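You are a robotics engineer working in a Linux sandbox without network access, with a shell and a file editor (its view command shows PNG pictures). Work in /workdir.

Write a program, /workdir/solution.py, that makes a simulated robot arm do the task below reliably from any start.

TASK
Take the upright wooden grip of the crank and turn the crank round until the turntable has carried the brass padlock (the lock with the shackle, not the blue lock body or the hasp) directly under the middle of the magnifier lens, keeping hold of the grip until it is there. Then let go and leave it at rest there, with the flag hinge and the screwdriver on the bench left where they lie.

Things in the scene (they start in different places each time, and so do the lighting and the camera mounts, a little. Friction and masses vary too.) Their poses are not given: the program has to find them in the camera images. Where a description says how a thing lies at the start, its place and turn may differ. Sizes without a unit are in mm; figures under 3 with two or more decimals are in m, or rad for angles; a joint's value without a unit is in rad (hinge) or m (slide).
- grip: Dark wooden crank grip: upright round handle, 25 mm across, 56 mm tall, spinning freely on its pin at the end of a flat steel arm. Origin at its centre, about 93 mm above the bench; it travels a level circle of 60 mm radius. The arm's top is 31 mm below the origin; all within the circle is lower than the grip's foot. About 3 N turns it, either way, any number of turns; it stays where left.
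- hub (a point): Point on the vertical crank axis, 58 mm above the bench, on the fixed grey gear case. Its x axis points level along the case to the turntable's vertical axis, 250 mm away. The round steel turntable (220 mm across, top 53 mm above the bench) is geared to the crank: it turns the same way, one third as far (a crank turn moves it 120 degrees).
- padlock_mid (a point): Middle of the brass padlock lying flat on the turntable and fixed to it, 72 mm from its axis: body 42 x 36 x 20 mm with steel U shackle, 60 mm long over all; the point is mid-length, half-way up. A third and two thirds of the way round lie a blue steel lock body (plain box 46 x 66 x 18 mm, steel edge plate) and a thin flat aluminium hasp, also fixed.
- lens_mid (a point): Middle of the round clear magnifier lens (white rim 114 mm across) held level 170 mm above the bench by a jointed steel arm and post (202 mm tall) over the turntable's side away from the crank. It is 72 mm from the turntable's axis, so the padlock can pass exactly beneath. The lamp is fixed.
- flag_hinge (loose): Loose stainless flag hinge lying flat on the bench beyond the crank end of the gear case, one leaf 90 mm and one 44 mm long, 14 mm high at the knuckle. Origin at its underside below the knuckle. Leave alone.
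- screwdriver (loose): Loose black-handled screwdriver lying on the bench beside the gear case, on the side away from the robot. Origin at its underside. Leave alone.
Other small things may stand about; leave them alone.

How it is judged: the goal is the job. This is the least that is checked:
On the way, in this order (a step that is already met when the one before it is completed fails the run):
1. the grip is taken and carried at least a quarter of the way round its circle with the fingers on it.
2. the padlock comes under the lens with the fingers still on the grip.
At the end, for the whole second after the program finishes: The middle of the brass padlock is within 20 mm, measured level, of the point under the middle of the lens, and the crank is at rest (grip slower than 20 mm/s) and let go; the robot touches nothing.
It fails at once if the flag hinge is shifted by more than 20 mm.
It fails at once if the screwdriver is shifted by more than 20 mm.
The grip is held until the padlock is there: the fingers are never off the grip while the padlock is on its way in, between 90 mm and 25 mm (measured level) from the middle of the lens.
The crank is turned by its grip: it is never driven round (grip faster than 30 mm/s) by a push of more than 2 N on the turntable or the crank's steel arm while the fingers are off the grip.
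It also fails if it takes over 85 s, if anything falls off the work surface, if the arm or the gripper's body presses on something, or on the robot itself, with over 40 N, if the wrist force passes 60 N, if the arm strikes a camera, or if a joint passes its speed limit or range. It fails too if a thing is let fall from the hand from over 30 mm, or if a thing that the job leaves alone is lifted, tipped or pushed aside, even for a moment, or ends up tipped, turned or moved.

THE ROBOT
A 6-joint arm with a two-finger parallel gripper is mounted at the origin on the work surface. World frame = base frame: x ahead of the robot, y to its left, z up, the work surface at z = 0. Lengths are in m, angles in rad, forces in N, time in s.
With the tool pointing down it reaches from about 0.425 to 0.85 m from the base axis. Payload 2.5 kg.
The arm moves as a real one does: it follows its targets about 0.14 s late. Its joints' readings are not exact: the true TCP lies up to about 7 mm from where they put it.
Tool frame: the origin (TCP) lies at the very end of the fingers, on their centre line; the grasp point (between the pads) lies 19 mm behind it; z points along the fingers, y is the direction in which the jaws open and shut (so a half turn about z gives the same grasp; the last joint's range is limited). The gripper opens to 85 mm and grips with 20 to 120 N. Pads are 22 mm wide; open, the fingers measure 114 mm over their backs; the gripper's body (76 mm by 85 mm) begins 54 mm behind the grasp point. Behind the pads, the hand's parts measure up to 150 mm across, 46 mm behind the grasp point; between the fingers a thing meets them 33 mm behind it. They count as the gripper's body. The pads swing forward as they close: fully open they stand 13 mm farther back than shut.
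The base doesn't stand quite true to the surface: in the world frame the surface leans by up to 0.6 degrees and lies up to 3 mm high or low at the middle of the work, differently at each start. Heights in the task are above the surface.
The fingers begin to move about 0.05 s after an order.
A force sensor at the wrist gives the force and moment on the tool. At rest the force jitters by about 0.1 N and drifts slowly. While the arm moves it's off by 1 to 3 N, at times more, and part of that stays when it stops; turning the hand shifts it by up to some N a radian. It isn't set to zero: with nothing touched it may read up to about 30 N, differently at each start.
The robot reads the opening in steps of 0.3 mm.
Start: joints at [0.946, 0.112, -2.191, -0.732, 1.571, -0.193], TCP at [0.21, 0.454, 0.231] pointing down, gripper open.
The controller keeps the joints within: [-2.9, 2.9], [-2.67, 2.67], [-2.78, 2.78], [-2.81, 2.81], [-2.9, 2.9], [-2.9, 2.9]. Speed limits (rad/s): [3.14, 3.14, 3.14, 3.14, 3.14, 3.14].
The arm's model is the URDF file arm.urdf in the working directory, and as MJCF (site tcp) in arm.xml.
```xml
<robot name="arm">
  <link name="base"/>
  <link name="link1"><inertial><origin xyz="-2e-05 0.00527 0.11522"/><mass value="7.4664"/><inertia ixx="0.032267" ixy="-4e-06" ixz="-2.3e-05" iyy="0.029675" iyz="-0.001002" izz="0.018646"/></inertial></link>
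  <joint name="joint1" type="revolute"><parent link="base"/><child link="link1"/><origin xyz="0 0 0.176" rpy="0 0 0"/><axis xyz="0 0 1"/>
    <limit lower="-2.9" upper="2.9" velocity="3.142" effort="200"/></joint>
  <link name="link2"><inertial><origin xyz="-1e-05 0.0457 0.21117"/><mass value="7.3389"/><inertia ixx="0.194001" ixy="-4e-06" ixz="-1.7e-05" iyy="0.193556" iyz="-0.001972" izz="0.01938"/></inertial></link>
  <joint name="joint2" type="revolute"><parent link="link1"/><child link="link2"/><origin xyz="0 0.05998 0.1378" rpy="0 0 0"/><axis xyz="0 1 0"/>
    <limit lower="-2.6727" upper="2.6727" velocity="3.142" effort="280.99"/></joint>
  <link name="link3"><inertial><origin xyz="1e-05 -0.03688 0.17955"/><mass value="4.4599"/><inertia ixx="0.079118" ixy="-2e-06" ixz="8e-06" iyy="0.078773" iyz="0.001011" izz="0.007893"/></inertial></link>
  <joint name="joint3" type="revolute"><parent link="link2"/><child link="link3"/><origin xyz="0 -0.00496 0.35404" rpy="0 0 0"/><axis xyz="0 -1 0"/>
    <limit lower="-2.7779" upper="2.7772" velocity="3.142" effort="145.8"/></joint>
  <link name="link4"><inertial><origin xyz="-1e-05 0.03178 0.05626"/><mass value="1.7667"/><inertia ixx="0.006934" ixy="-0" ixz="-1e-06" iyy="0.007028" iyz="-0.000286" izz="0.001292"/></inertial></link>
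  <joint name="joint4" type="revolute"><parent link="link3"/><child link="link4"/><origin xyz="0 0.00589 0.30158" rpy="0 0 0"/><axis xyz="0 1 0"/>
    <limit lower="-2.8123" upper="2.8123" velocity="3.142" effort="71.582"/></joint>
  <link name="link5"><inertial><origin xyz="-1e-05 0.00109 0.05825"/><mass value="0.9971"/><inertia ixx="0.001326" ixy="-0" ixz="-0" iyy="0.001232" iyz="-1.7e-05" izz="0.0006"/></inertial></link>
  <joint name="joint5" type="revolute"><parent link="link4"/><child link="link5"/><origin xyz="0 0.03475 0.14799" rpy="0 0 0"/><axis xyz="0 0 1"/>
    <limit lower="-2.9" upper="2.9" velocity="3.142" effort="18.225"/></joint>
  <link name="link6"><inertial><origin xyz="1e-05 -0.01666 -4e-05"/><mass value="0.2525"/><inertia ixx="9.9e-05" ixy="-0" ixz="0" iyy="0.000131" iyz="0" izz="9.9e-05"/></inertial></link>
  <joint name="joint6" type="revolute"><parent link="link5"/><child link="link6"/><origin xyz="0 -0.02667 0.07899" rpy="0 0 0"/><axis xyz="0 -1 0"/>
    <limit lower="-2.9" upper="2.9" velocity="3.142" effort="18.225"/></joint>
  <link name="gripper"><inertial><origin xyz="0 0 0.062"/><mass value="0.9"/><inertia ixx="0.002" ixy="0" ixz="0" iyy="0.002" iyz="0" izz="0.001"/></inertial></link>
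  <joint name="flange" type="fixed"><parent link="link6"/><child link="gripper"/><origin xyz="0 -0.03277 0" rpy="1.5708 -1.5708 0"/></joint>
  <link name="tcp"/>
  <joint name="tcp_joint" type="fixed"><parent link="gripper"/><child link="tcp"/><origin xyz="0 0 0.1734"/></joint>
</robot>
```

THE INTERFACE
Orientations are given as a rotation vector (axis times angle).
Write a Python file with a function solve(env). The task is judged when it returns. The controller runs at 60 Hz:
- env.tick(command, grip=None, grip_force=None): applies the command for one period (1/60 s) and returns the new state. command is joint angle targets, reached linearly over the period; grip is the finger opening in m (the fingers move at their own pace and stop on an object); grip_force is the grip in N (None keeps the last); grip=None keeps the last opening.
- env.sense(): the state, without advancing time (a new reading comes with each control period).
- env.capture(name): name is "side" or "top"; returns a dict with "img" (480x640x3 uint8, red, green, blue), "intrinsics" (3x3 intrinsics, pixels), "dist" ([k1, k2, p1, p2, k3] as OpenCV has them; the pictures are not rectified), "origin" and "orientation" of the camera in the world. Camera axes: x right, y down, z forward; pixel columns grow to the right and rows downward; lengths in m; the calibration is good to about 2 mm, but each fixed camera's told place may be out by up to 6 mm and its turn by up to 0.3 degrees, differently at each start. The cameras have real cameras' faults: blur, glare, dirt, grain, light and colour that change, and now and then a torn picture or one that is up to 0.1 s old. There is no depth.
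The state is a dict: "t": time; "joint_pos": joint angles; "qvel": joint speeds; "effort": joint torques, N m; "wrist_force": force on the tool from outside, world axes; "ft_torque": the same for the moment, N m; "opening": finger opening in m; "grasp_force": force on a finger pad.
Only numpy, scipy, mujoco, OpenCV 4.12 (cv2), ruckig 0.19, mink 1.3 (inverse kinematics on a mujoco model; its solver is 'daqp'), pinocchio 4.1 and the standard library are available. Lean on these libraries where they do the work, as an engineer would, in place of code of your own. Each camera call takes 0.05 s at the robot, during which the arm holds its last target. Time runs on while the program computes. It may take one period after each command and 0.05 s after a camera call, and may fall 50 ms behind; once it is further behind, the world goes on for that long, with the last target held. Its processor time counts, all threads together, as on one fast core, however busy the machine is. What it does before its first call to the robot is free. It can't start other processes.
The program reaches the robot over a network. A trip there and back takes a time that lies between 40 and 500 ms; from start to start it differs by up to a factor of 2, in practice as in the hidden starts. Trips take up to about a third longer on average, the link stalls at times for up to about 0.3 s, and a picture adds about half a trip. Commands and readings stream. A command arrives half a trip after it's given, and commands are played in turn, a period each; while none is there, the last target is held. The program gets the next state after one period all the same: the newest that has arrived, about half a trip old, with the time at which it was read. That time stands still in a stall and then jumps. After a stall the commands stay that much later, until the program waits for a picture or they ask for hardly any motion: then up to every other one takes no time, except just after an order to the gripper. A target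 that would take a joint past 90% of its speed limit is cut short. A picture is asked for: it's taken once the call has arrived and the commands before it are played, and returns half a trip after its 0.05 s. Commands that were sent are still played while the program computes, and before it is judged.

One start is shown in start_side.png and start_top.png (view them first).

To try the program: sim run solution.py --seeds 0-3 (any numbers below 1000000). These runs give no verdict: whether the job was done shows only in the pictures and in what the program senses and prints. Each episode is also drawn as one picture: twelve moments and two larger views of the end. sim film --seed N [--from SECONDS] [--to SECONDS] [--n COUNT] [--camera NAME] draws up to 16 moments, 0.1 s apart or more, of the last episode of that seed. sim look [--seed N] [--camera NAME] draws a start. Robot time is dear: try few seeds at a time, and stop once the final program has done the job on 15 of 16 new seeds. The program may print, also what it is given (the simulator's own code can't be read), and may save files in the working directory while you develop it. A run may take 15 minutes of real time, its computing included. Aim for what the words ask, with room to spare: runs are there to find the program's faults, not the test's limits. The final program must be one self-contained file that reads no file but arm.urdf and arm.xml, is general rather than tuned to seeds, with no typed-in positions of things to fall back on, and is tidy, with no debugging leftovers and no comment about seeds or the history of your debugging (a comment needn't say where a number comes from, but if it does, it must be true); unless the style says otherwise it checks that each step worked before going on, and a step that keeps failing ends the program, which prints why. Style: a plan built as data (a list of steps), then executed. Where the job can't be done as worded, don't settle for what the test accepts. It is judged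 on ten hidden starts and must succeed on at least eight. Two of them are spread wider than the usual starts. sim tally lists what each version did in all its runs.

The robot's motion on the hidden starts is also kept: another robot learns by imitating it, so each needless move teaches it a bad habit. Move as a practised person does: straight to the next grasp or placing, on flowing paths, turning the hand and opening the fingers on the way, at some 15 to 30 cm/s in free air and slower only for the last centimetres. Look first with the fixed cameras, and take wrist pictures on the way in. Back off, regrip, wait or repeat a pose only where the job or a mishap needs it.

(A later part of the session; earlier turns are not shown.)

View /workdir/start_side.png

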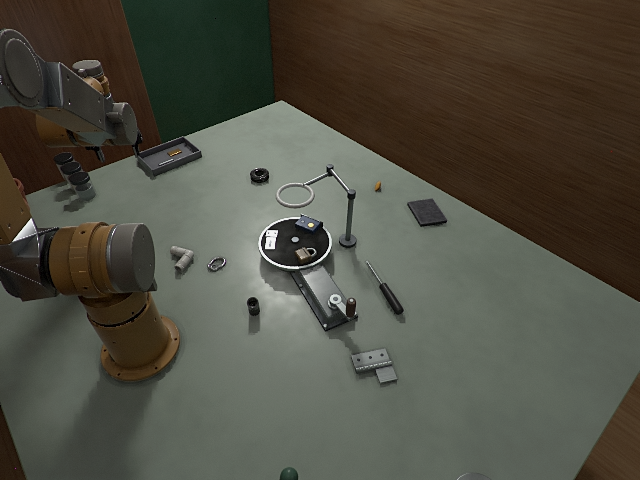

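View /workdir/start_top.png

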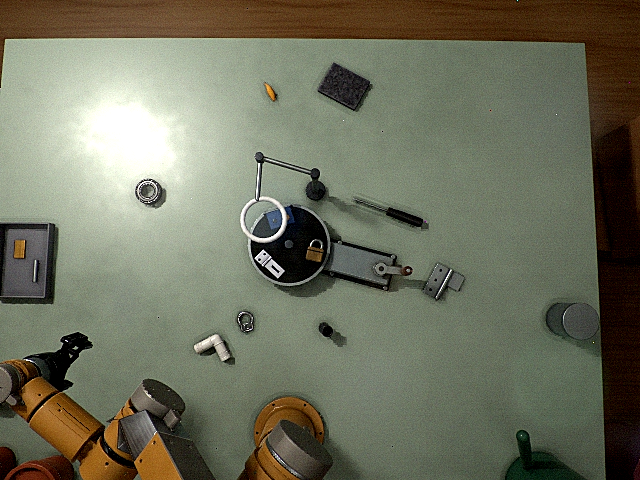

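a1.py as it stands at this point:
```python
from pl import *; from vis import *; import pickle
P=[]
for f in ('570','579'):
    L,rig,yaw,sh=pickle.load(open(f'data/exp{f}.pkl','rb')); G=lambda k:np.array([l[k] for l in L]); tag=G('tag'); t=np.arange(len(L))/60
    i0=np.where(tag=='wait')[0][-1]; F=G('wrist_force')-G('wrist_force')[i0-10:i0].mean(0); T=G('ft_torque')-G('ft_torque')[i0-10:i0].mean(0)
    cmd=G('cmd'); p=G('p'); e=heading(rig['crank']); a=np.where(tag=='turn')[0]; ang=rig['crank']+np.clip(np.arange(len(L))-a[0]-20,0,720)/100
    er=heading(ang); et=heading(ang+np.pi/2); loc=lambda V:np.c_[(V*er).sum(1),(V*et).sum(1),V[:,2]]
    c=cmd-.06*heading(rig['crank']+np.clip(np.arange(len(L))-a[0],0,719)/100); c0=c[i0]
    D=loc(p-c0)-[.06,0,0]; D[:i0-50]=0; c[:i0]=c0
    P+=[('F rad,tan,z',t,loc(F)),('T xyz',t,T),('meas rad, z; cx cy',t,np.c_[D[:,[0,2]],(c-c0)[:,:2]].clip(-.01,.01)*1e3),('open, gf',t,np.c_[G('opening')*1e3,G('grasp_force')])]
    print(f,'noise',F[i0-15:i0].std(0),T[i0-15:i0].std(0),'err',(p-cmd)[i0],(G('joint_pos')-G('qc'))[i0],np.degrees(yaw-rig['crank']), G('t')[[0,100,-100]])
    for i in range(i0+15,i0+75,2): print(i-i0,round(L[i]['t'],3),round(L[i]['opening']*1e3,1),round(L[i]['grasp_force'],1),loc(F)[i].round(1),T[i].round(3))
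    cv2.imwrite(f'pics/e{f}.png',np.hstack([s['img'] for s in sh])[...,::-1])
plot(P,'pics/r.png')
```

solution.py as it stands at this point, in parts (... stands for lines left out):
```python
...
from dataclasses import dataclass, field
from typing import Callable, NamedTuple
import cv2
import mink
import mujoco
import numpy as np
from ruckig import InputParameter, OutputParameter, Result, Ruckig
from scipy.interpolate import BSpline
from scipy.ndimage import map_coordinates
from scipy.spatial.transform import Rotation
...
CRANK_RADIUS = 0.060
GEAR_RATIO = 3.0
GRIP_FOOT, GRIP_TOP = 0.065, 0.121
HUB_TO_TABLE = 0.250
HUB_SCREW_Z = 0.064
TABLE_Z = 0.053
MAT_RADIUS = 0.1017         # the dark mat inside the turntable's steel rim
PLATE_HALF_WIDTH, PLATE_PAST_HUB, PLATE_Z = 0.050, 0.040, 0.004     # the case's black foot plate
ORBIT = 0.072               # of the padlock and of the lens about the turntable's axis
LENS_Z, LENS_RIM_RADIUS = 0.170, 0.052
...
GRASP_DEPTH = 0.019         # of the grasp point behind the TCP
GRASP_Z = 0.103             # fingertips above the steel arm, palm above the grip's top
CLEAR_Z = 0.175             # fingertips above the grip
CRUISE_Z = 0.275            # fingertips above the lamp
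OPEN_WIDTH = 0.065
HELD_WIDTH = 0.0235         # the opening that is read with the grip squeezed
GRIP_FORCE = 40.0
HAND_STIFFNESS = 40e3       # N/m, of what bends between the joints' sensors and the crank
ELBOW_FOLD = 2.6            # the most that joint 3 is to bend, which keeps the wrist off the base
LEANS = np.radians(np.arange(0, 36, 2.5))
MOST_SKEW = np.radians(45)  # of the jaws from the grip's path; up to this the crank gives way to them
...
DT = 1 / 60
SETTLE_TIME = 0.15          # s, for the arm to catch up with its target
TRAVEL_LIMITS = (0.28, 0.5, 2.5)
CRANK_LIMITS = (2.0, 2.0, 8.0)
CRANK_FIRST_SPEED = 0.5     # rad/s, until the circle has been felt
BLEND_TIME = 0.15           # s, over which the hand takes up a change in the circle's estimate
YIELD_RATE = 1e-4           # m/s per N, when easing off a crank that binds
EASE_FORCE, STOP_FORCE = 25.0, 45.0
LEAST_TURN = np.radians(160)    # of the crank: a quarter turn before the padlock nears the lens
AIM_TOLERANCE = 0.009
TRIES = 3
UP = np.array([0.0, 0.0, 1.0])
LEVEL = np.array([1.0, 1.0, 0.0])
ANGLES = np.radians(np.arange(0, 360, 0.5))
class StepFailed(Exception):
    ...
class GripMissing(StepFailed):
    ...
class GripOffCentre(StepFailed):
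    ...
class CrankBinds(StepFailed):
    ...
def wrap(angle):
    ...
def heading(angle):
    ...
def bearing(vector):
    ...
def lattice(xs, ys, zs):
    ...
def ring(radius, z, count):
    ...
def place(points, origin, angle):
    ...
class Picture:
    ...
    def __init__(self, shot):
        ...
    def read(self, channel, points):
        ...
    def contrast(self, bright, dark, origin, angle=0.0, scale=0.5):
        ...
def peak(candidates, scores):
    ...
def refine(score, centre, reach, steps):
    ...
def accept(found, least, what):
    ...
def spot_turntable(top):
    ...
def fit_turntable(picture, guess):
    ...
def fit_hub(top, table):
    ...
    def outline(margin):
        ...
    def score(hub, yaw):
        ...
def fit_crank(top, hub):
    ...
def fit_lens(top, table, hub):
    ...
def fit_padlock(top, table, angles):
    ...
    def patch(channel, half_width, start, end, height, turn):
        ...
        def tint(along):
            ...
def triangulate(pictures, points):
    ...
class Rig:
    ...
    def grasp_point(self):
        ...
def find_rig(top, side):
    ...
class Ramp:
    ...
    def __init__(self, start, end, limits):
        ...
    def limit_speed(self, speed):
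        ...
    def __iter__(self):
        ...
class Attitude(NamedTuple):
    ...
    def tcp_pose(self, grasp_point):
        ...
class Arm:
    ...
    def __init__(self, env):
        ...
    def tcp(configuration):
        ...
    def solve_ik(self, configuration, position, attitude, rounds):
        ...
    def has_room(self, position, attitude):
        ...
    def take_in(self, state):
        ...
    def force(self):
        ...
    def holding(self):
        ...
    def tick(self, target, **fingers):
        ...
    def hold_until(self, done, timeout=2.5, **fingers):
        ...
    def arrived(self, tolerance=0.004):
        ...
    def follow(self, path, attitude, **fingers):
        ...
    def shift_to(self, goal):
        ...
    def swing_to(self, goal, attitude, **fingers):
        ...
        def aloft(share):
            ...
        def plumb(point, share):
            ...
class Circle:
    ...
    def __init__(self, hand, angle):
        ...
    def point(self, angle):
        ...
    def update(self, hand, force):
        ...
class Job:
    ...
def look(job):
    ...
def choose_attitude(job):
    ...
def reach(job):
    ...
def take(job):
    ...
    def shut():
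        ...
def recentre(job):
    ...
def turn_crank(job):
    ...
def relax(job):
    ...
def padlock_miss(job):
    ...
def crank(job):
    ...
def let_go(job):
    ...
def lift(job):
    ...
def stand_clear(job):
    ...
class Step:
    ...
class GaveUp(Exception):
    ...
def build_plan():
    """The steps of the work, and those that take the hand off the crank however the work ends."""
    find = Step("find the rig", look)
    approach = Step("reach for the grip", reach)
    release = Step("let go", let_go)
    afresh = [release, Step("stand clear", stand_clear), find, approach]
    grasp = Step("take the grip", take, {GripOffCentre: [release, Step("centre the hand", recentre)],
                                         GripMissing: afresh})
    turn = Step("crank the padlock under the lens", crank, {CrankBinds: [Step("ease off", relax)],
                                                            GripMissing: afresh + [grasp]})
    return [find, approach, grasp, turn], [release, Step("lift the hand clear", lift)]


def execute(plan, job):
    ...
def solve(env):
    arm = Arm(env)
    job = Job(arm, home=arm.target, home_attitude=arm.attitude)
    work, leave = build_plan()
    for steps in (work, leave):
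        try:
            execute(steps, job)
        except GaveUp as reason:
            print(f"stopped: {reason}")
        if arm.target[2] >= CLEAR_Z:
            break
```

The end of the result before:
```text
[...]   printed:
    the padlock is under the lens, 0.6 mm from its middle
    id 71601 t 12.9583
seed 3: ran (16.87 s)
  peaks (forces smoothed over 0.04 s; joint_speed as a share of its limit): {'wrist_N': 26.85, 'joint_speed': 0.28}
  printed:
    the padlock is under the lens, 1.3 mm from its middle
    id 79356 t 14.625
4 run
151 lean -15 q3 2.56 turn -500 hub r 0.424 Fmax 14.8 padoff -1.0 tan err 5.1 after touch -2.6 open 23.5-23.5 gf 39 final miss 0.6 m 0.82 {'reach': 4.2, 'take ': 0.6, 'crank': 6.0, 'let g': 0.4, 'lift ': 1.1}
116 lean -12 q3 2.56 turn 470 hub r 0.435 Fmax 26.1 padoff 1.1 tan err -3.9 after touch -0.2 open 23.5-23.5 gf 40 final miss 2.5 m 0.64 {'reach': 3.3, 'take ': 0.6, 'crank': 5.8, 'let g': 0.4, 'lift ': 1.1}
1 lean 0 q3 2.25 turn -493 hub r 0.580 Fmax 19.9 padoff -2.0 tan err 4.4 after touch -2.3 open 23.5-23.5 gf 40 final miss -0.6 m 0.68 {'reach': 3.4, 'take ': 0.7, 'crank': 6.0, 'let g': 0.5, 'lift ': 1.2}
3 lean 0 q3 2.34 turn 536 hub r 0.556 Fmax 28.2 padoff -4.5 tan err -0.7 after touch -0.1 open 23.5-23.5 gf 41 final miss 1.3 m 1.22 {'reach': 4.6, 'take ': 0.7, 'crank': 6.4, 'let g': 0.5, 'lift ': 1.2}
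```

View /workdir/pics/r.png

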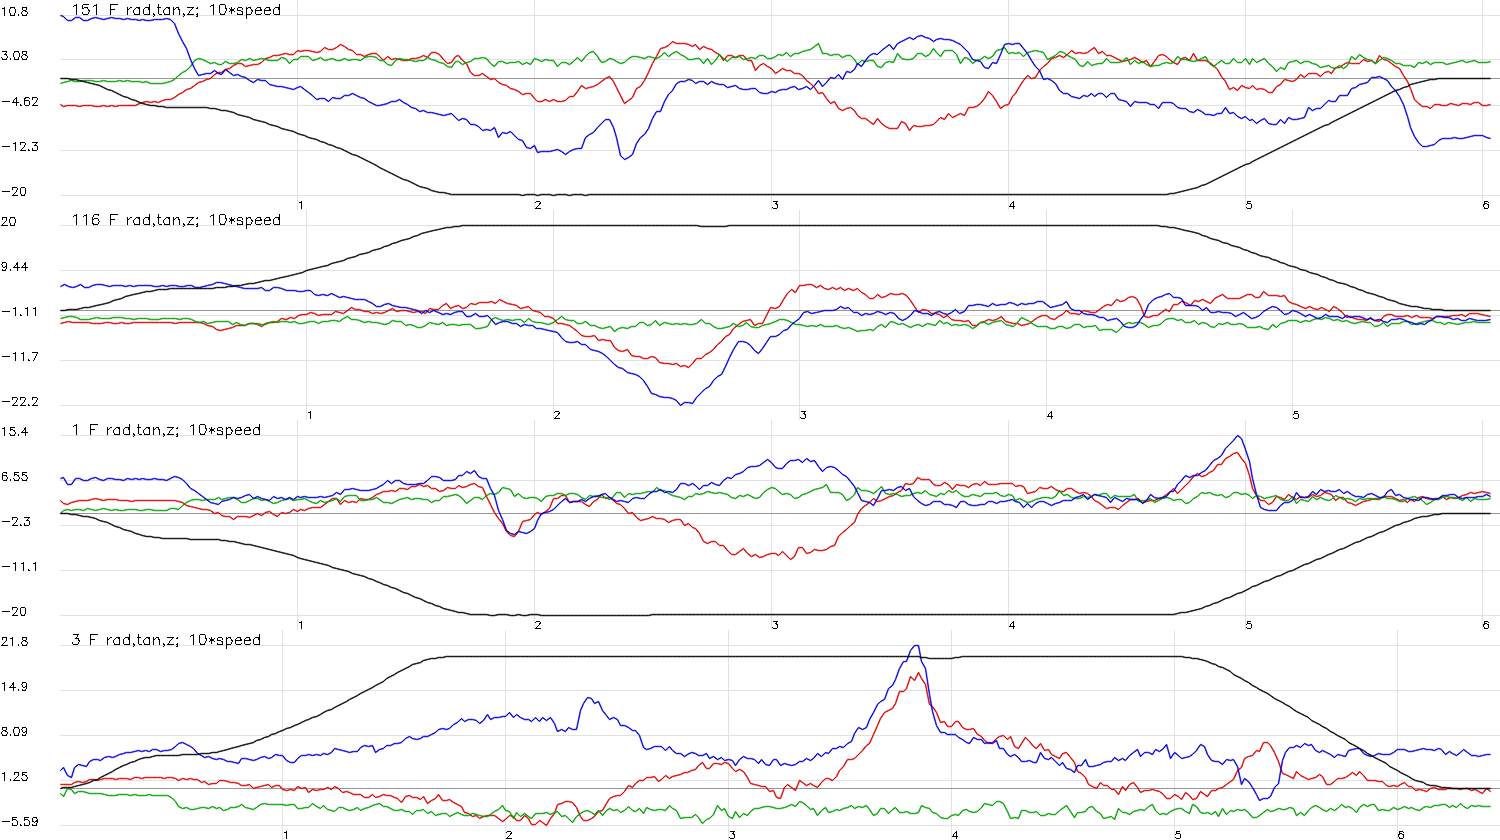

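```bash
cd /workdir; sed -n '1,80p;235,620p' solution.py; awk 'length>120' solution.py
```

```text
"""Crank the turntable until the brass padlock lies under the magnifier lens.

The fixed cameras give the crank's axis and the angles of the grip, the padlock and the lens.
The hand takes the grip from above and leads it round its circle, learning the circle's exact
place from its own motion. A picture confirms the result before the hand lets go.
The job is the list of steps in build_plan(), carried out by execute().
"""
from dataclasses import dataclass, field
from typing import Callable, NamedTuple

import cv2
import mink
import mujoco
import numpy as np
from ruckig import InputParameter, OutputParameter, Result, Ruckig
from scipy.interpolate import BSpline
from scipy.ndimage import map_coordinates
from scipy.spatial.transform import Rotation

# The rig. Lengths are in m; angles are in rad, counter-clockwise seen from above.
CRANK_RADIUS = 0.060
GEAR_RATIO = 3.0
GRIP_FOOT, GRIP_TOP = 0.065, 0.121
HUB_TO_TABLE = 0.250
HUB_SCREW_Z = 0.064
TABLE_Z = 0.053
MAT_RADIUS = 0.1017         # the dark mat inside the turntable's steel rim
PLATE_HALF_WIDTH, PLATE_PAST_HUB, PLATE_Z = 0.050, 0.040, 0.004     # the case's black foot plate
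ORBIT = 0.072               # of the padlock and of the lens about the turntable's axis
LENS_Z, LENS_RIM_RADIUS = 0.170, 0.052

# The hand. Its position is that of the grasp point, between the pads.
GRASP_DEPTH = 0.019         # of the grasp point behind the TCP
GRASP_Z = 0.103             # fingertips above the steel arm, palm above the grip's top
CLEAR_Z = 0.175             # fingertips above the grip
CRUISE_Z = 0.275            # fingertips above the lamp
OPEN_WIDTH = 0.065
HELD_WIDTH = 0.0235         # the opening that is read with the grip squeezed
GRIP_FORCE = 40.0
HAND_STIFFNESS = 40e3       # N/m, of what bends between the joints' sensors and the crank
ELBOW_FOLD = 2.6            # the most that joint 3 is to bend, which keeps the wrist off the base
LEANS = np.radians(np.arange(0, 36, 2.5))
MOST_SKEW = np.radians(45)  # of the jaws from the grip's path; up to this the crank gives way to them

# Motion. Limits are (speed, acceleration, jerk).
DT = 1 / 60
SETTLE_TIME = 0.15          # s, for the arm to catch up with its target
TRAVEL_LIMITS = (0.28, 0.5, 2.5)
CRANK_LIMITS = (2.0, 2.0, 8.0)
CRANK_FIRST_SPEED = 0.5     # rad/s, until the circle has been felt
BLEND_TIME = 0.15           # s, over which the hand takes up a change in the circle's estimate
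YIELD_RATE = 1e-4           # m/s per N, when easing off a crank that binds
EASE_FORCE, STOP_FORCE = 25.0, 45.0

LEAST_TURN = np.radians(160)    # of the crank: a quarter turn before the padlock nears the lens
AIM_TOLERANCE = 0.009
TRIES = 3

UP = np.array([0.0, 0.0, 1.0])
LEVEL = np.array([1.0, 1.0, 0.0])
ANGLES = np.radians(np.arange(0, 360, 0.5))


class StepFailed(Exception):
    """A step did not have the effect it should have."""


class GripMissing(StepFailed):
    """The grip is not between the fingers."""


class GripOffCentre(StepFailed):
    """The fingers have caught the grip with the edges of their pads."""


class CrankBinds(StepFailed):
    """The hand strains against the crank."""


# ---------------------------------------------------------------- geometry
        return (tint(np.linspace(start + 0.001, end - 0.001, 14))
                - tint([start - 0.008, start - 0.004, end + 0.004, end + 0.008]))

    brass = patch(top.yellow, 0.018, -0.030, 0.006, 0.020, 0.0)     # the shackle leads, counter-clockwise
    blue = patch(top.blue, 0.020, -0.033, 0.033, 0.018, 2 * np.pi / 3)
    return peak(angles, brass + blue)


def triangulate(pictures, points):
    """The point nearest to the cameras' sight lines through `points` and to their known height."""
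    weight = 3.0 * np.outer(UP, UP)
    total = weight @ points[0]
    for picture, point in zip(pictures, points):
        ray = (point - picture.origin) / np.linalg.norm(point - picture.origin)
        across = np.eye(3) - np.outer(ray, ray)
        weight, total = weight + across, total + across @ point
    return np.linalg.solve(weight, total)


@dataclass
class Rig:
    """What the cameras saw."""
    hub: np.ndarray         # the crank's axis, at bench height
    table: np.ndarray       # the turntable's axis, as the top camera alone puts it
    crank: float            # the grip's angle about the hub
    padlock: float          # angles about the turntable's axis
    lens: float

    def grasp_point(self):
        return self.hub + CRANK_RADIUS * heading(self.crank) + GRASP_Z * UP


def find_rig(top, side):
    """Measure the rig from above; the side camera, if it sees well, evens out the calibration error."""
    table = accept(fit_turntable(top, spot_turntable(top)), 0.4, "turntable")
    hub = accept(fit_hub(top, table), 0.6, "gear case")
    crank = accept(fit_crank(top, hub), 0.3, "grip")
    lens = accept(fit_lens(top, table, hub), 0.25, "lens")
    padlock = accept(fit_padlock(top, table, ANGLES), 0.2, "padlock")
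    table_from_side, match = fit_turntable(side, table)
    if match > 0.3:
        hub = hub + triangulate([top, side], [table, table_from_side]) - table
    return Rig(hub * LEVEL, table, crank, padlock, lens)


# ---------------------------------------------------------------- moving

class Ramp:
    """A jerk-limited move of one coordinate, a value per period; its speed limit may change on the way."""

    def __init__(self, start, end, limits):
        self.generator, self.input, self.output = Ruckig(1, DT), InputParameter(1), OutputParameter(1)
        self.input.current_position, self.input.target_position = [start], [end]
        self.input.max_velocity, self.input.max_acceleration, self.input.max_jerk = ([x] for x in limits)

    def limit_speed(self, speed):
        self.input.max_velocity = [speed]

    def __iter__(self):
        result = Result.Working
        while result == Result.Working:
            result = self.generator.update(self.input, self.output)
            self.output.pass_to_input(self.input)
            yield self.output.new_position[0]


class Attitude(NamedTuple):
    """How the downward hand is turned."""
    yaw: float              # the bearing along which the jaws move
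    lean: float = 0.0       # about that line: the wrist stands off towards yaw - 90 degrees

    def tcp_pose(self, grasp_point):
        jaws = heading(self.yaw)
        fingers = -np.cos(self.lean) * UP - np.sin(self.lean) * heading(self.yaw - np.pi / 2)
        rotation = mink.SO3.from_matrix(np.column_stack([np.cross(jaws, fingers), jaws, fingers]))
        return mink.SE3.from_rotation_and_translation(rotation, grasp_point + GRASP_DEPTH * fingers)


class Arm:
    """The robot, commanded by its hand's position and attitude."""

    def __init__(self, env):
        model = mujoco.MjModel.from_xml_path("arm.xml")
        self.env = env
        self.commanded, self.sensed, self.trial = (mink.Configuration(model) for _ in range(3))
        self.task = mink.FrameTask("tcp", "site", position_cost=1.0, orientation_cost=0.3)
        self.limits = [mink.ConfigurationLimit(model)]
        self.take_in(env.sense())
        self.commanded.update(self.state["joint_pos"])
        self.target = self.position
        self.attitude = Attitude(bearing(self.tcp(self.commanded).rotation().as_matrix()[:, 1]))
        self.force_zero = self.state["wrist_force"]

    @staticmethod
    def tcp(configuration):
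        return configuration.get_transform_frame_to_world("tcp", "site")

    def solve_ik(self, configuration, position, attitude, rounds):
        """Bring `configuration` to the hand pose, and tell whether it got there."""
        pose = attitude.tcp_pose(position)
        self.task.set_target(pose)
        for _ in range(rounds):
            velocity = mink.solve_ik(configuration, [self.task], DT, "daqp", damping=1e-8, limits=self.limits)
            configuration.integrate_inplace(velocity, DT)
        return np.linalg.norm(self.tcp(configuration).translation() - pose.translation()) < 0.002

    def has_room(self, position, attitude):
        """Whether the hand can stand so without the elbow folding too far."""
        joints = self.commanded.q
        joints[0] += bearing(position) - bearing(self.target)
        self.trial.update(joints)
        return self.solve_ik(self.trial, position, attitude, 10) and abs(self.trial.q[2]) < ELBOW_FOLD

    def take_in(self, state):
        self.state = state
        self.sensed.update(state["joint_pos"])
        self.position = self.tcp(self.sensed).apply(-GRASP_DEPTH * UP)

    @property
    def force(self):
        return self.state["wrist_force"] - self.force_zero

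    def holding(self):
        return self.state["grasp_force"] > GRIP_FORCE / 4 and abs(self.state["opening"] - HELD_WIDTH) < 0.006

    def tick(self, target, **fingers):
        """Send the hand to `target` for one period."""
        if not self.solve_ik(self.commanded, target, self.attitude, 2):
            raise StepFailed(f"{target.round(3)} is out of reach")
        self.target = target
        self.take_in(self.env.tick(self.commanded.q, **fingers))

    def hold_until(self, done, timeout=2.5, **fingers):
        """Stay put until `done()`, and tell whether it came true."""
        for _ in range(round(timeout / DT)):
            self.tick(self.target, **fingers)
            if done():
                return True
        return False

    def arrived(self, tolerance=0.004):
        return np.linalg.norm(self.position - self.target) < tolerance

    def follow(self, path, attitude, **fingers):
        """Run along a finely sampled path, turning the hand to `attitude` on the way."""
        lengths = np.r_[0, np.cumsum(np.linalg.norm(np.diff(path, axis=0), axis=1))]
        first, last = np.array(self.attitude), np.array(attitude)
        for done in Ramp(0.0, lengths[-1], TRAVEL_LIMITS):
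            share = min(1.0, done / (0.85 * lengths[-1] + 1e-9))
            self.attitude = Attitude(*first + (last - first) * share ** 2 * (3 - 2 * share))
            self.tick(np.array([np.interp(done, lengths, axis) for axis in path.T]), **fingers)

    def shift_to(self, goal):
        self.follow(np.array([self.target, goal]), self.attitude)

    def swing_to(self, goal, attitude, **fingers):
        """Arc round the base and over the lamp, rising and sinking plumb while near the rig."""
        start, end = (np.array([bearing(p), np.hypot(p[0], p[1]), p[2]]) for p in (self.target, goal))
        lead = min(0.4, 0.15 / np.linalg.norm(goal - self.target))

        def aloft(share):
            return (start + share * (end - start)) * LEVEL + CRUISE_Z * UP

        def plumb(point, share):
            heights = [GRIP_TOP + GRASP_DEPTH, CRUISE_Z - 0.035] if point[2] < CLEAR_Z else []
            return [point] + [point * LEVEL + z * UP for z in heights] + [aloft(share)]

        controls = np.array(plumb(start, lead) + plumb(end, 1 - lead)[::-1])
        knots = np.r_[0, 0, 0, np.linspace(0, 1, len(controls) - 2), 1, 1, 1]
        angle, radius, z = BSpline(knots, controls, 3)(np.linspace(0, 1, 2000)).T
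        self.follow(radius[:, None] * heading(angle) + z[:, None] * UP, attitude, **fingers)


class Circle:
    """Kalman estimate of the circle on which the crank keeps the hand.

    The state is the centre's x, y and z, and the rise over one radius along x and along y.
    """

    def __init__(self, hand, angle):
        """`hand` holds the grip, and the crank stands at about `angle`."""
        self.state = np.r_[hand - CRANK_RADIUS * heading(angle), 0.0, 0.0]
        along = np.r_[heading(angle + np.pi / 2), 0.0, 0.0]
        self.covariance = (np.diag([0.0005, 0.0005, 0.001, 0.0007, 0.0007]) ** 2
                           + 0.003 ** 2 * np.outer(along, along))
        self.angle = angle      # as measured, counted through whole turns
        self.felt = 0.0         # how much arc has been measured

    def point(self, angle):
        outward = heading(angle)
        return self.state[:3] + CRANK_RADIUS * outward + (self.state[3:] @ outward[:2]) * UP

    def update(self, hand, force):
        hand = hand + force / HAND_STIFFNESS
        step = wrap(bearing(hand - self.state[:3]) - self.angle)
        self.angle += step
        self.felt += abs(step)
        self.covariance += 0.0002 ** 2 * abs(step) * np.eye(5)
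        outward = heading(self.angle)
        residual = np.array([outward, UP]) @ (hand - self.point(self.angle))
        slope = np.array([np.r_[outward, 0.0, 0.0], np.r_[UP, outward[:2]]])
        spread = slope @ self.covariance @ slope.T + 0.001 ** 2 * np.eye(2)
        gain = self.covariance @ slope.T @ np.linalg.inv(spread)
        self.state = self.state + gain @ residual
        self.covariance -= gain @ slope @ self.covariance


# ---------------------------------------------------------------- the steps

@dataclass
class Job:
    """What the steps share."""
    arm: Arm
    home: np.ndarray        # where the hand started: out of the cameras' way
    home_attitude: Attitude
    rig: Rig = None
    circle: Circle = None
    angle: float = 0.0      # the crank angle last commanded
    goal: float = 0.0       # the crank angle that puts the padlock under the lens
    carried: float = 0.0    # how far the crank has been turned


def look(job):
    """Find the rig and choose the shorter way round for the padlock."""
    env = job.arm.env
    rig = job.rig = find_rig(Picture(env.capture("top")), Picture(env.capture("side")))
    turn = GEAR_RATIO * wrap(rig.lens - rig.padlock)
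    if job.carried + abs(turn) < LEAST_TURN:
        turn -= np.copysign(2 * np.pi * GEAR_RATIO, turn)
    job.goal = rig.crank + turn


def choose_attitude(job):
    """The attitude in which to hold the grip all the way round.

    Best is an upright hand whose jaws close along the grip's path, where the crank can give.
    If the circle passes too near the base for that, the wrist leans outward about the jaws'
    line, which leaves the pads flat on the grip; the jaws are skewed to make the lean count.
    """
    rig = job.rig
    outward = bearing(rig.hub)
    nearest = rig.hub - CRANK_RADIUS * heading(outward) + GRASP_Z * UP
    unturned = job.home_attitude.yaw + outward - bearing(job.home)
    off = wrap(2 * (rig.crank - outward)) / 2
    for lean in LEANS:
        skew = min(2 * lean, MOST_SKEW)
        turn = wrap(outward + off - np.clip(off, -skew, skew) + np.pi / 2 - unturned)
        if abs(turn) > np.pi / 2:   # the same grasp, half a turn nearer
            turn, lean = wrap(turn + np.pi), -lean
        attitude = Attitude(unturned + turn, lean)
        if job.arm.has_room(nearest, attitude):
            return attitude
    raise StepFailed("the crank is too near the base to be turned")


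def reach(job):
    job.arm.swing_to(job.rig.grasp_point(), choose_attitude(job), grip=OPEN_WIDTH)


def take(job):
    """Close the fingers, and note how far the first finger to touch has moved the crank."""
    arm, rig = job.arm, job.rig
    states = []

    def shut():
        states.append(arm.state)
        return arm.state["opening"] < 0.005 or all(s["grasp_force"] > GRIP_FORCE / 2 for s in states[-4:])

    arm.hold_until(shut, grip=0.0, grip_force=GRIP_FORCE)
    first = next((i for i, s in enumerate(states) if s["grasp_force"] > 0.3), None)
    if not first or states[first]["opening"] < 0.008:
        raise GripMissing("the fingers did not close on the grip")
    arm.force_zero = np.median([s["wrist_force"] for s in states[:first][-7:]], axis=0)
    outward, along = heading(rig.crank), heading(rig.crank + np.pi / 2)
    gap = (states[first - 1]["opening"] + states[first]["opening"]) / 2 - HELD_WIDTH
    push = np.mean([s["wrist_force"] for s in states[first:first + 2]], axis=0) - arm.force_zero
    moved = np.clip(gap / 2 - 0.0005, 0, 0.012) / abs(heading(arm.attitude.yaw) @ along)
    job.angle = rig.crank - np.sign(push @ along) * moved / CRANK_RADIUS

    if arm.state["opening"] < HELD_WIDTH - 0.001 or abs(arm.force @ outward) > 15:
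        squeeze = max(((s["wrist_force"] - arm.force_zero) @ outward for s in states[first:]), key=abs)
        rig.hub = arm.target * LEVEL - CRANK_RADIUS * heading(job.angle) - np.sign(squeeze) * 0.010 * outward
        rig.crank = job.angle
        raise GripOffCentre("the grip is at the edge of the pads")
    if not arm.holding() or not arm.arrived():
        raise GripMissing("the fingers closed, but not on the grip")
    job.circle = Circle(arm.position, job.angle)


def recentre(job):
    job.arm.shift_to(job.rig.grasp_point())


def turn_crank(job):
    """Lead the grip round to the goal, on the circle as it has been felt so far."""
    arm, circle = job.arm, job.circle
    offset = arm.target - circle.point(job.angle)
    ramp = Ramp(job.angle, job.goal, CRANK_LIMITS)
    ramp.limit_speed(CRANK_FIRST_SPEED)
    for angle in ramp:
        force, load = arm.force, np.linalg.norm(arm.force)
        if not arm.holding():
            raise GripMissing("the grip slipped out of the fingers")
        if load > STOP_FORCE:
            raise CrankBinds(f"the crank binds ({load:.0f} N)")
        before = circle.point(angle)
        circle.update(arm.position, force)
        offset = (offset + before - circle.point(angle)) * (1 - DT / BLEND_TIME)
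        speed = min(CRANK_LIMITS[0], CRANK_FIRST_SPEED + 3.0 * circle.felt)
        ramp.limit_speed(CRANK_FIRST_SPEED if load > EASE_FORCE else speed)
        job.carried += abs(angle - job.angle)
        job.angle = angle
        arm.tick(circle.point(angle) + offset)


def relax(job):
    """Keep hold of the grip and move with the force until it has gone down."""
    arm = job.arm
    for _ in range(round(4.0 / DT)):
        arm.tick(arm.target + YIELD_RATE * DT * arm.force)
        if np.linalg.norm(arm.force) < EASE_FORCE / 2:
            return
    raise StepFailed("the force on the hand does not go down")


def padlock_miss(job):
    """The angle by which a fresh picture shows the padlock to be past the lens."""
    rig, top = job.rig, Picture(job.arm.env.capture("top"))
    nearby = rig.lens + np.radians(np.arange(-45, 45.1, 0.5))
    return accept(fit_padlock(top, rig.table, nearby), 0.15, "padlock under the lens") - rig.lens


def crank(job):
    """Turn the crank, then see where the padlock is while still holding the grip."""
    turn_crank(job)
    for _ in range(round(SETTLE_TIME / DT)):
        job.arm.tick(job.arm.target)
    miss = padlock_miss(job)
    if abs(miss) * ORBIT > AIM_TOLERANCE:   # one picture may be faulty: look again before moving
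        miss = min(miss, padlock_miss(job), key=abs)
    distance = abs(miss) * ORBIT
    if distance > AIM_TOLERANCE:
        job.goal -= GEAR_RATIO * miss
        raise StepFailed(f"the padlock is {distance * 1000:.0f} mm from the middle of the lens")
    print(f"the padlock is under the lens, {distance * 1000:.1f} mm from its middle")


def let_go(job):
    arm = job.arm
    if not arm.hold_until(lambda: arm.state["opening"] > HELD_WIDTH + 0.015, grip=OPEN_WIDTH):
        raise StepFailed("the fingers did not open")


def lift(job):
    arm = job.arm
    arm.shift_to(arm.target * LEVEL + CLEAR_Z * UP)
    if not arm.hold_until(arm.arrived):
        raise StepFailed("the hand did not rise clear of the grip")


def stand_clear(job):
    arm = job.arm
    arm.swing_to(job.home, job.home_attitude)
    if not arm.hold_until(arm.arrived):
        raise StepFailed("the arm did not get out of the cameras' way")


# ---------------------------------------------------------------- the plan

@dataclass
class Step:
    """An action that raises StepFailed unless it worked, and the steps that mend each kind of failure."""
    name: str
    action: Callable[[Job], None]
    remedies: dict = field(default_factory=dict)


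class GaveUp(Exception):
    """A step kept failing."""


def build_plan():
    """The steps of the work, and those that take the hand off the crank however the work ends."""
    find = Step("find the rig", look)
    approach = Step("reach for the grip", reach)
    release = Step("let go", let_go)
```

```bash
cd /workdir; python3 - <<'E'
s=open('solution.py').read()
def rep(a,b):
    global s
    assert s.count(a)==1,a
    s=s.replace(a,b)
rep('''    gap = (states[first - 1]["opening"] + states[first]["opening"]) / 2 - HELD_WIDTH
''','''    gap = states[first]["opening"] - HELD_WIDTH
''')
rep("np.clip(gap / 2 - 0.0005, 0, 0.012)","np.clip(gap / 2, 0, 0.012)")
rep('''    job.arm.swing_to(job.rig.grasp_point(), choose_attitude(job), grip=OPEN_WIDTH)
''','''    """Bring the open fingers down round the grip."""
    arm = job.arm
    arm.swing_to(job.rig.grasp_point(), choose_attitude(job), grip=OPEN_WIDTH)
    if not arm.hold_until(lambda: arm.arrived(0.015)) or np.linalg.norm(arm.force) > EASE_FORCE:
        raise GripMissing("the fingers did not get down round the grip")
''')
a=s.index('    find = Step("find the rig"'); b=s.index("    grasp = Step(")
s=s[:a]+'''    find = Step("find the rig", look)
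    withdraw = Step("stand clear", stand_clear)
    approach = Step("reach for the grip", reach, {GripMissing: [withdraw, find]})
    release = Step("let go", let_go)
    afresh = [release, withdraw, find, approach]
'''+s[b:]
rep('''    for steps in (work, leave):
        try:
            execute(steps, job)
        except GaveUp as reason:
            print(f"stopped: {reason}")
        if arm.target[2] >= CLEAR_Z:
            break
''','''    for steps in (work, leave):
        try:
            execute(steps, job)
        except GaveUp as reason:
            print(f"stopped: {reason}")
        if arm.target[2] >= CLEAR_Z:    # the hand is off the crank
            break
''')
open('solution.py','w').write(s)
E
sed -n '/^def build_plan/,$p' solution.py
python3 - <<'E'
from solution import *
rng=np.random.default_rng(0); worst=0
for i in range(3000):
    a=rng.uniform(0,6.3); d=rng.choice([rng.uniform(-10,10),0,rng.uniform(-.5,.5)]); r=Ramp(a,a+d,CRANK_LIMITS); r.limit_speed(.5); X=[a]; slow=False
    for x in r:
        X.append(x); slow^=rng.random()<.02; r.limit_speed(.5 if slow else min(2,.5+3*abs(X[max(0,len(X)-30)]-a)))
    assert abs(X[-1]-a-d)<1e-6; worst=max(worst,max((np.array(X)-a-d)*np.sign(d)))
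print('ramp fuzz ok, overshoot',worst)
E
. inj.sh; inj 0 -0.006 0 0 "
_take=take
def take(job):
    _take(job); job.angle=job.rig.crank; job.circle=Circle(job.arm.position,job.angle)
"; inj 0.007 0.004 0 116
```

```text
def build_plan():
    """The steps of the work, and those that take the hand off the crank however the work ends."""
    find = Step("find the rig", look)
    withdraw = Step("stand clear", stand_clear)
    approach = Step("reach for the grip", reach, {GripMissing: [withdraw, find]})
    release = Step("let go", let_go)
    afresh = [release, withdraw, find, approach]
    grasp = Step("take the grip", take, {GripOffCentre: [release, Step("centre the hand", recentre)],
                                         GripMissing: afresh})
    turn = Step("crank the padlock under the lens", crank, {CrankBinds: [Step("ease off", relax)],
                                                            GripMissing: afresh + [grasp]})
    return [find, approach, grasp, turn], [release, Step("lift the hand clear", lift)]


def execute(plan, job):
    for step in plan:
        for attempt in range(1, TRIES + 1):
            try:
                step.action(job)
                break
            except StepFailed as failure:
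                if attempt == TRIES:
                    raise GaveUp(f"'{step.name}' failed {TRIES} times: {failure}") from failure
                print(f"'{step.name}': {failure}; trying again")
                execute(step.remedies.get(type(failure), []), job)


def solve(env):
    arm = Arm(env)
    job = Job(arm, home=arm.target, home_attitude=arm.attitude)
    work, leave = build_plan()
    for steps in (work, leave):
        try:
            execute(steps, job)
        except GaveUp as reason:
            print(f"stopped: {reason}")
        if arm.target[2] >= CLEAR_Z:    # the hand is off the crank
            break
ramp fuzz ok, overshoot 9.206610585010822e-09
== rad 0 tan -0.006 pad 0
seed 0: ran (16.62 s)
  peaks (forces smoothed over 0.04 s; joint_speed as a share of its limit): {'wrist_N': 39.73, 'joint_speed': 0.21}
  printed:
    the padlock is under the lens, 0.6 mm from its middle
    id 90329 t 14.425
1 run
0 lean 0 q3 2.26 turn 515 hub r 0.576 Fmax 40.6 padoff 0.8 tan err 10.2 after touch 9.5 open 23.5-23.5 gf 40 final miss 0.0 m 0.92 {'reach': 3.9, 'take ': 0.7, 'crank': 7.1, 'let g': 0.4, 'lift ': 1.1}
== rad 0.007 tan 0.004 pad 0
seed 116: ran (14.26 s)
  peaks (forces smoothed over 0.04 s; joint_speed as a share of its limit): {'wrist_N': 23.67, 'joint_speed': 0.29}
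  printed:
    the padlock is under the lens, 2.5 mm from its middle
    id 86747 t 12.1667
1 run
116 lean -10 q3 2.57 turn 470 hub r 0.441 Fmax 24.3 padoff 7.8 tan err -8.9 after touch -0.1 open 23.5-23.5 gf 40 final miss 2.5 m 0.65 {'reach': 3.3, 'take ': 0.6, 'crank': 5.8, 'let g': 0.4, 'lift ': 1.1}
```

```bash
cd /workdir; sim run solution.py --seeds 500-507 > f1.log; grep -v drawn f1.log | sed 's/(forces.*limit)//' | grep -v printed
cat > ends.py <<'E'
import re,sys,cv2,numpy as np
I=[]
for s,f in re.findall(r'seed (\d+) drawn, picture: (\S+)',open(sys.argv[1]).read()):
    im=cv2.imread(f)[675:,:600][60:330,60:480]; im=cv2.resize((255*(im/255)**.7).astype('u1'),None,fx=1.25,fy=1.25,interpolation=cv2.INTER_CUBIC); cv2.putText(im,s,(5,20),0,.7,(0,0,255),2); I.append(im)
while len(I)%3: I.append(I[0]*0)
cv2.imwrite('pics/r.png',np.vstack([np.hstack(I[i:i+3]) for i in range(0,len(I),3)]))
E
python3 ends.py f1.log; grep -c drawn f1.log
```

View /workdir/pics/r.png

```text
seed 500: ran (14.72 s)
  peaks : {'wrist_N': 20.43, 'joint_speed': 0.36}
    the padlock is under the lens, 1.9 mm from its middle
seed 501: ran (15.87 s)
  peaks : {'wrist_N': 19.52, 'joint_speed': 0.3}
    the padlock is under the lens, 1.3 mm from its middle
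seed 502: ran (15.1 s)
  peaks : {'wrist_N': 16.3, 'joint_speed': 0.29}
    the padlock is under the lens, 0.6 mm from its middle
seed 503: ran (15.72 s)
  peaks : {'wrist_N': 20.2, 'joint_speed': 0.3}
    the padlock is under the lens, 0.6 mm from its middle
seed 504: ran (16.08 s)
  peaks : {'wrist_N': 10.12, 'joint_speed': 0.29}
    the padlock is under the lens, 0.6 mm from its middle
seed 505: ran (15.43 s)
  peaks : {'wrist_N': 11.28, 'joint_speed': 0.32}
    the padlock is under the lens, 1.3 mm from its middle
seed 506: ran (15.37 s, 0.08 s of it while the program computed)
  peaks : {'wrist_N': 17.88, 'joint_speed': 0.34}
    the padlock is under the lens, 1.9 mm from its middle
seed 507: ran (14.53 s)
  peaks : {'wrist_N': 30.12, 'joint_speed': 0.41}
    the padlock is under the lens, 1.3 mm from its middle
8 run
8
```

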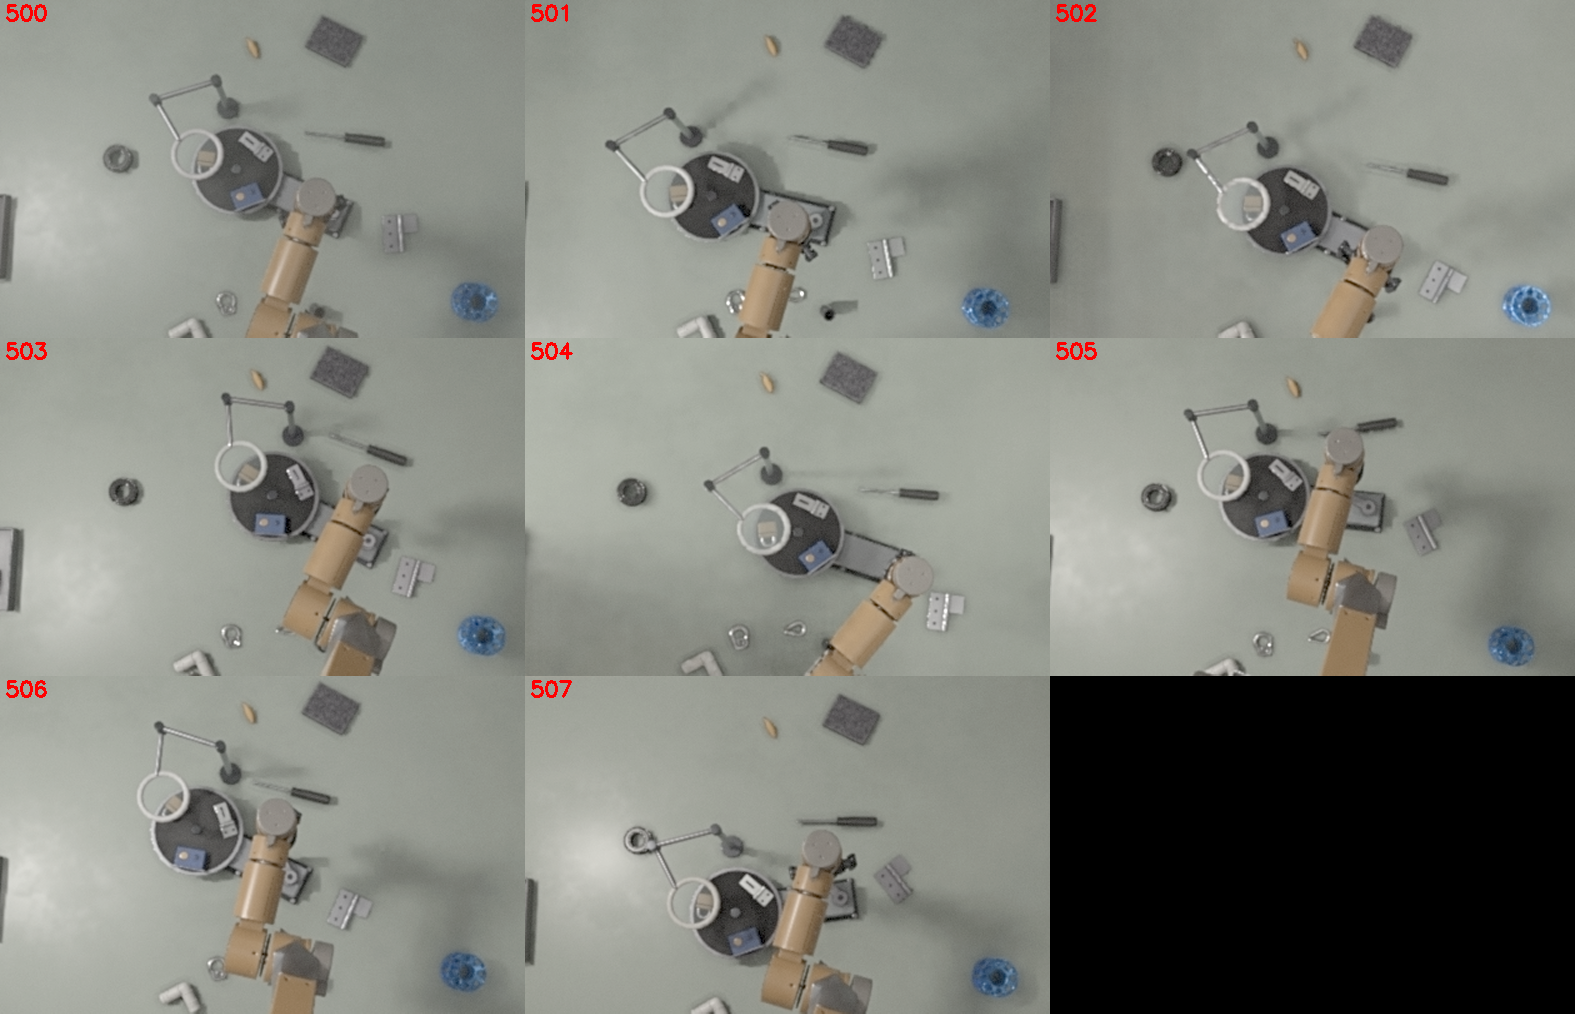

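```bash
cd /workdir; sim run solution.py --seeds 508-515 > f2.log; grep -v drawn f2.log | sed 's/(forces.*limit)//' | grep -v printed; python3 ends.py f2.log; cp $(sim film --seed 507 --from 1.5 --to 13.5 --n 16 --camera side | grep -oP '/workdir\S+png') pics/f.png; sim tally solution.py
```

View /workdir/pics/r.png

View /workdir/pics/f.png

```text
seed 508: ran (14.68 s)
  peaks : {'wrist_N': 28.3, 'joint_speed': 0.24}
    the padlock is under the lens, 0.6 mm from its middle
seed 509: ran (14.27 s)
  peaks : {'wrist_N': 15.12, 'joint_speed': 0.41}
    the padlock is under the lens, 0.6 mm from its middle
seed 510: ran (14.85 s)
  peaks : {'wrist_N': 16.25, 'joint_speed': 0.31}
    the padlock is under the lens, 1.3 mm from its middle
seed 511: ran (14.49 s)
  peaks : {'wrist_N': 16.99, 'joint_speed': 0.26}
    the padlock is under the lens, 0.0 mm from its middle
seed 512: ran (14.72 s)
  peaks : {'wrist_N': 15.46, 'joint_speed': 0.2}
    the padlock is under the lens, 1.9 mm from its middle
seed 513: ran (14.75 s)
  peaks : {'wrist_N': 21.16, 'joint_speed': 0.35}
    the padlock is under the lens, 0.0 mm from its middle
seed 514: ran (14.82 s)
  peaks : {'wrist_N': 11.81, 'joint_speed': 0.32}
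    the padlock is under the lens, 0.6 mm from its middle
seed 515: ran (16.31 s)
  peaks : {'wrist_N': 15.43, 'joint_speed': 0.21}
    the padlock is under the lens, 2.5 mm from its middle
8 run
versions 1-2: 27 runs
version 3, exp.py: 2 runs, on seeds 0-1; peak wrist force 23 N, highest fall 0 mm, largest shift of a thing to be left alone 0 mm
version 4, dbg.py: 4 runs, on seeds 0-3; peak wrist force 23 N, highest fall 0 mm, largest shift of a thing to be left alone 0 mm
version 5, dbg.py: 1 runs, on seeds 0; peak wrist force 15 N, highest fall 0 mm, largest shift of a thing to be left alone 0 mm
version 6, dbg.py: 1 runs, on seeds 0; peak wrist force 15 N, highest fall 0 mm, largest shift of a thing to be left alone 0 mm
version 7, dbg.py: 1 runs, on seeds 0; peak wrist force 17 N, highest fall 0 mm, largest shift of a thing to be left alone 0 mm
version 8, dbg.py: 1 runs, on seeds 1; peak wrist force 26 N, highest fall 0 mm, largest shift of a thing to be left alone 0 mm
version 9, dbg.py: 1 runs, on seeds 1; peak wrist force 19 N, highest fall 0 mm, largest shift of a thing to be left alone 0 mm
version 10, dbg.py: 4 runs, on seeds 116,121,124,151; peak wrist force 32 N, highest fall 0 mm, largest shift of a thing to be left alone 0 mm
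version 11, dbg.py: 4 runs, on seeds 1,3,116,151; peak wrist force 27 N, highest fall 0 mm, largest shift of a thing to be left alone 0 mm
version 12, dbg.py: 1 runs, on seeds 0; peak wrist force 40 N, highest fall 0 mm, largest shift of a thing to be left alone 0 mm
version 13, dbg.py: 1 runs, on seeds 116; peak wrist force 24 N, highest fall 0 mm, largest shift of a thing to be left alone 0 mm
version 14, solution.py as it stands: 16 runs, on seeds 500-515; peak wrist force 30 N, highest fall 0 mm, largest shift of a thing to be left alone 0 mm
```

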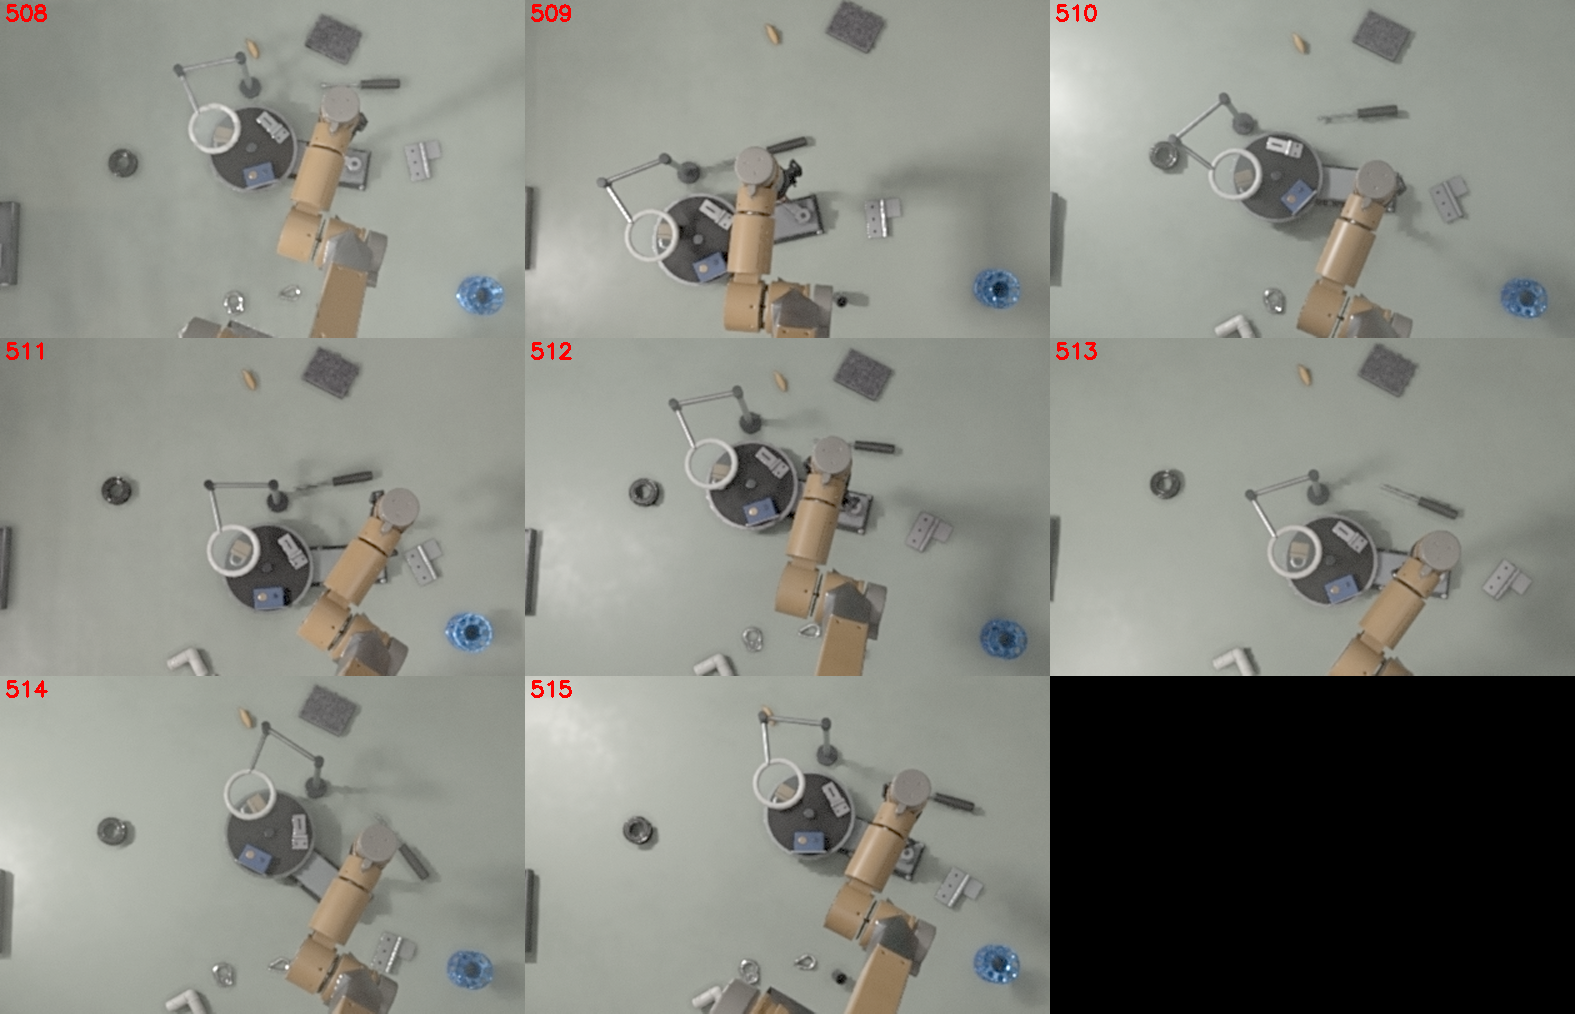

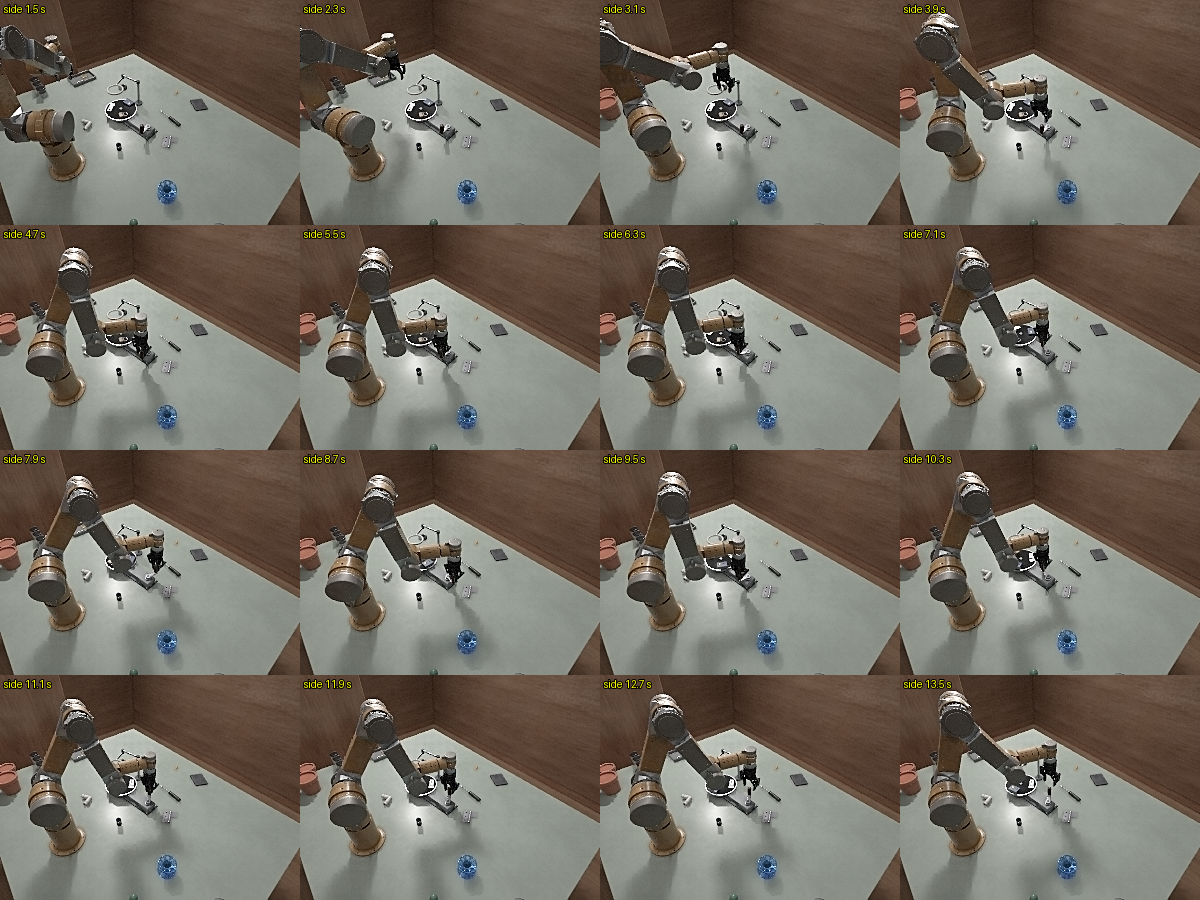

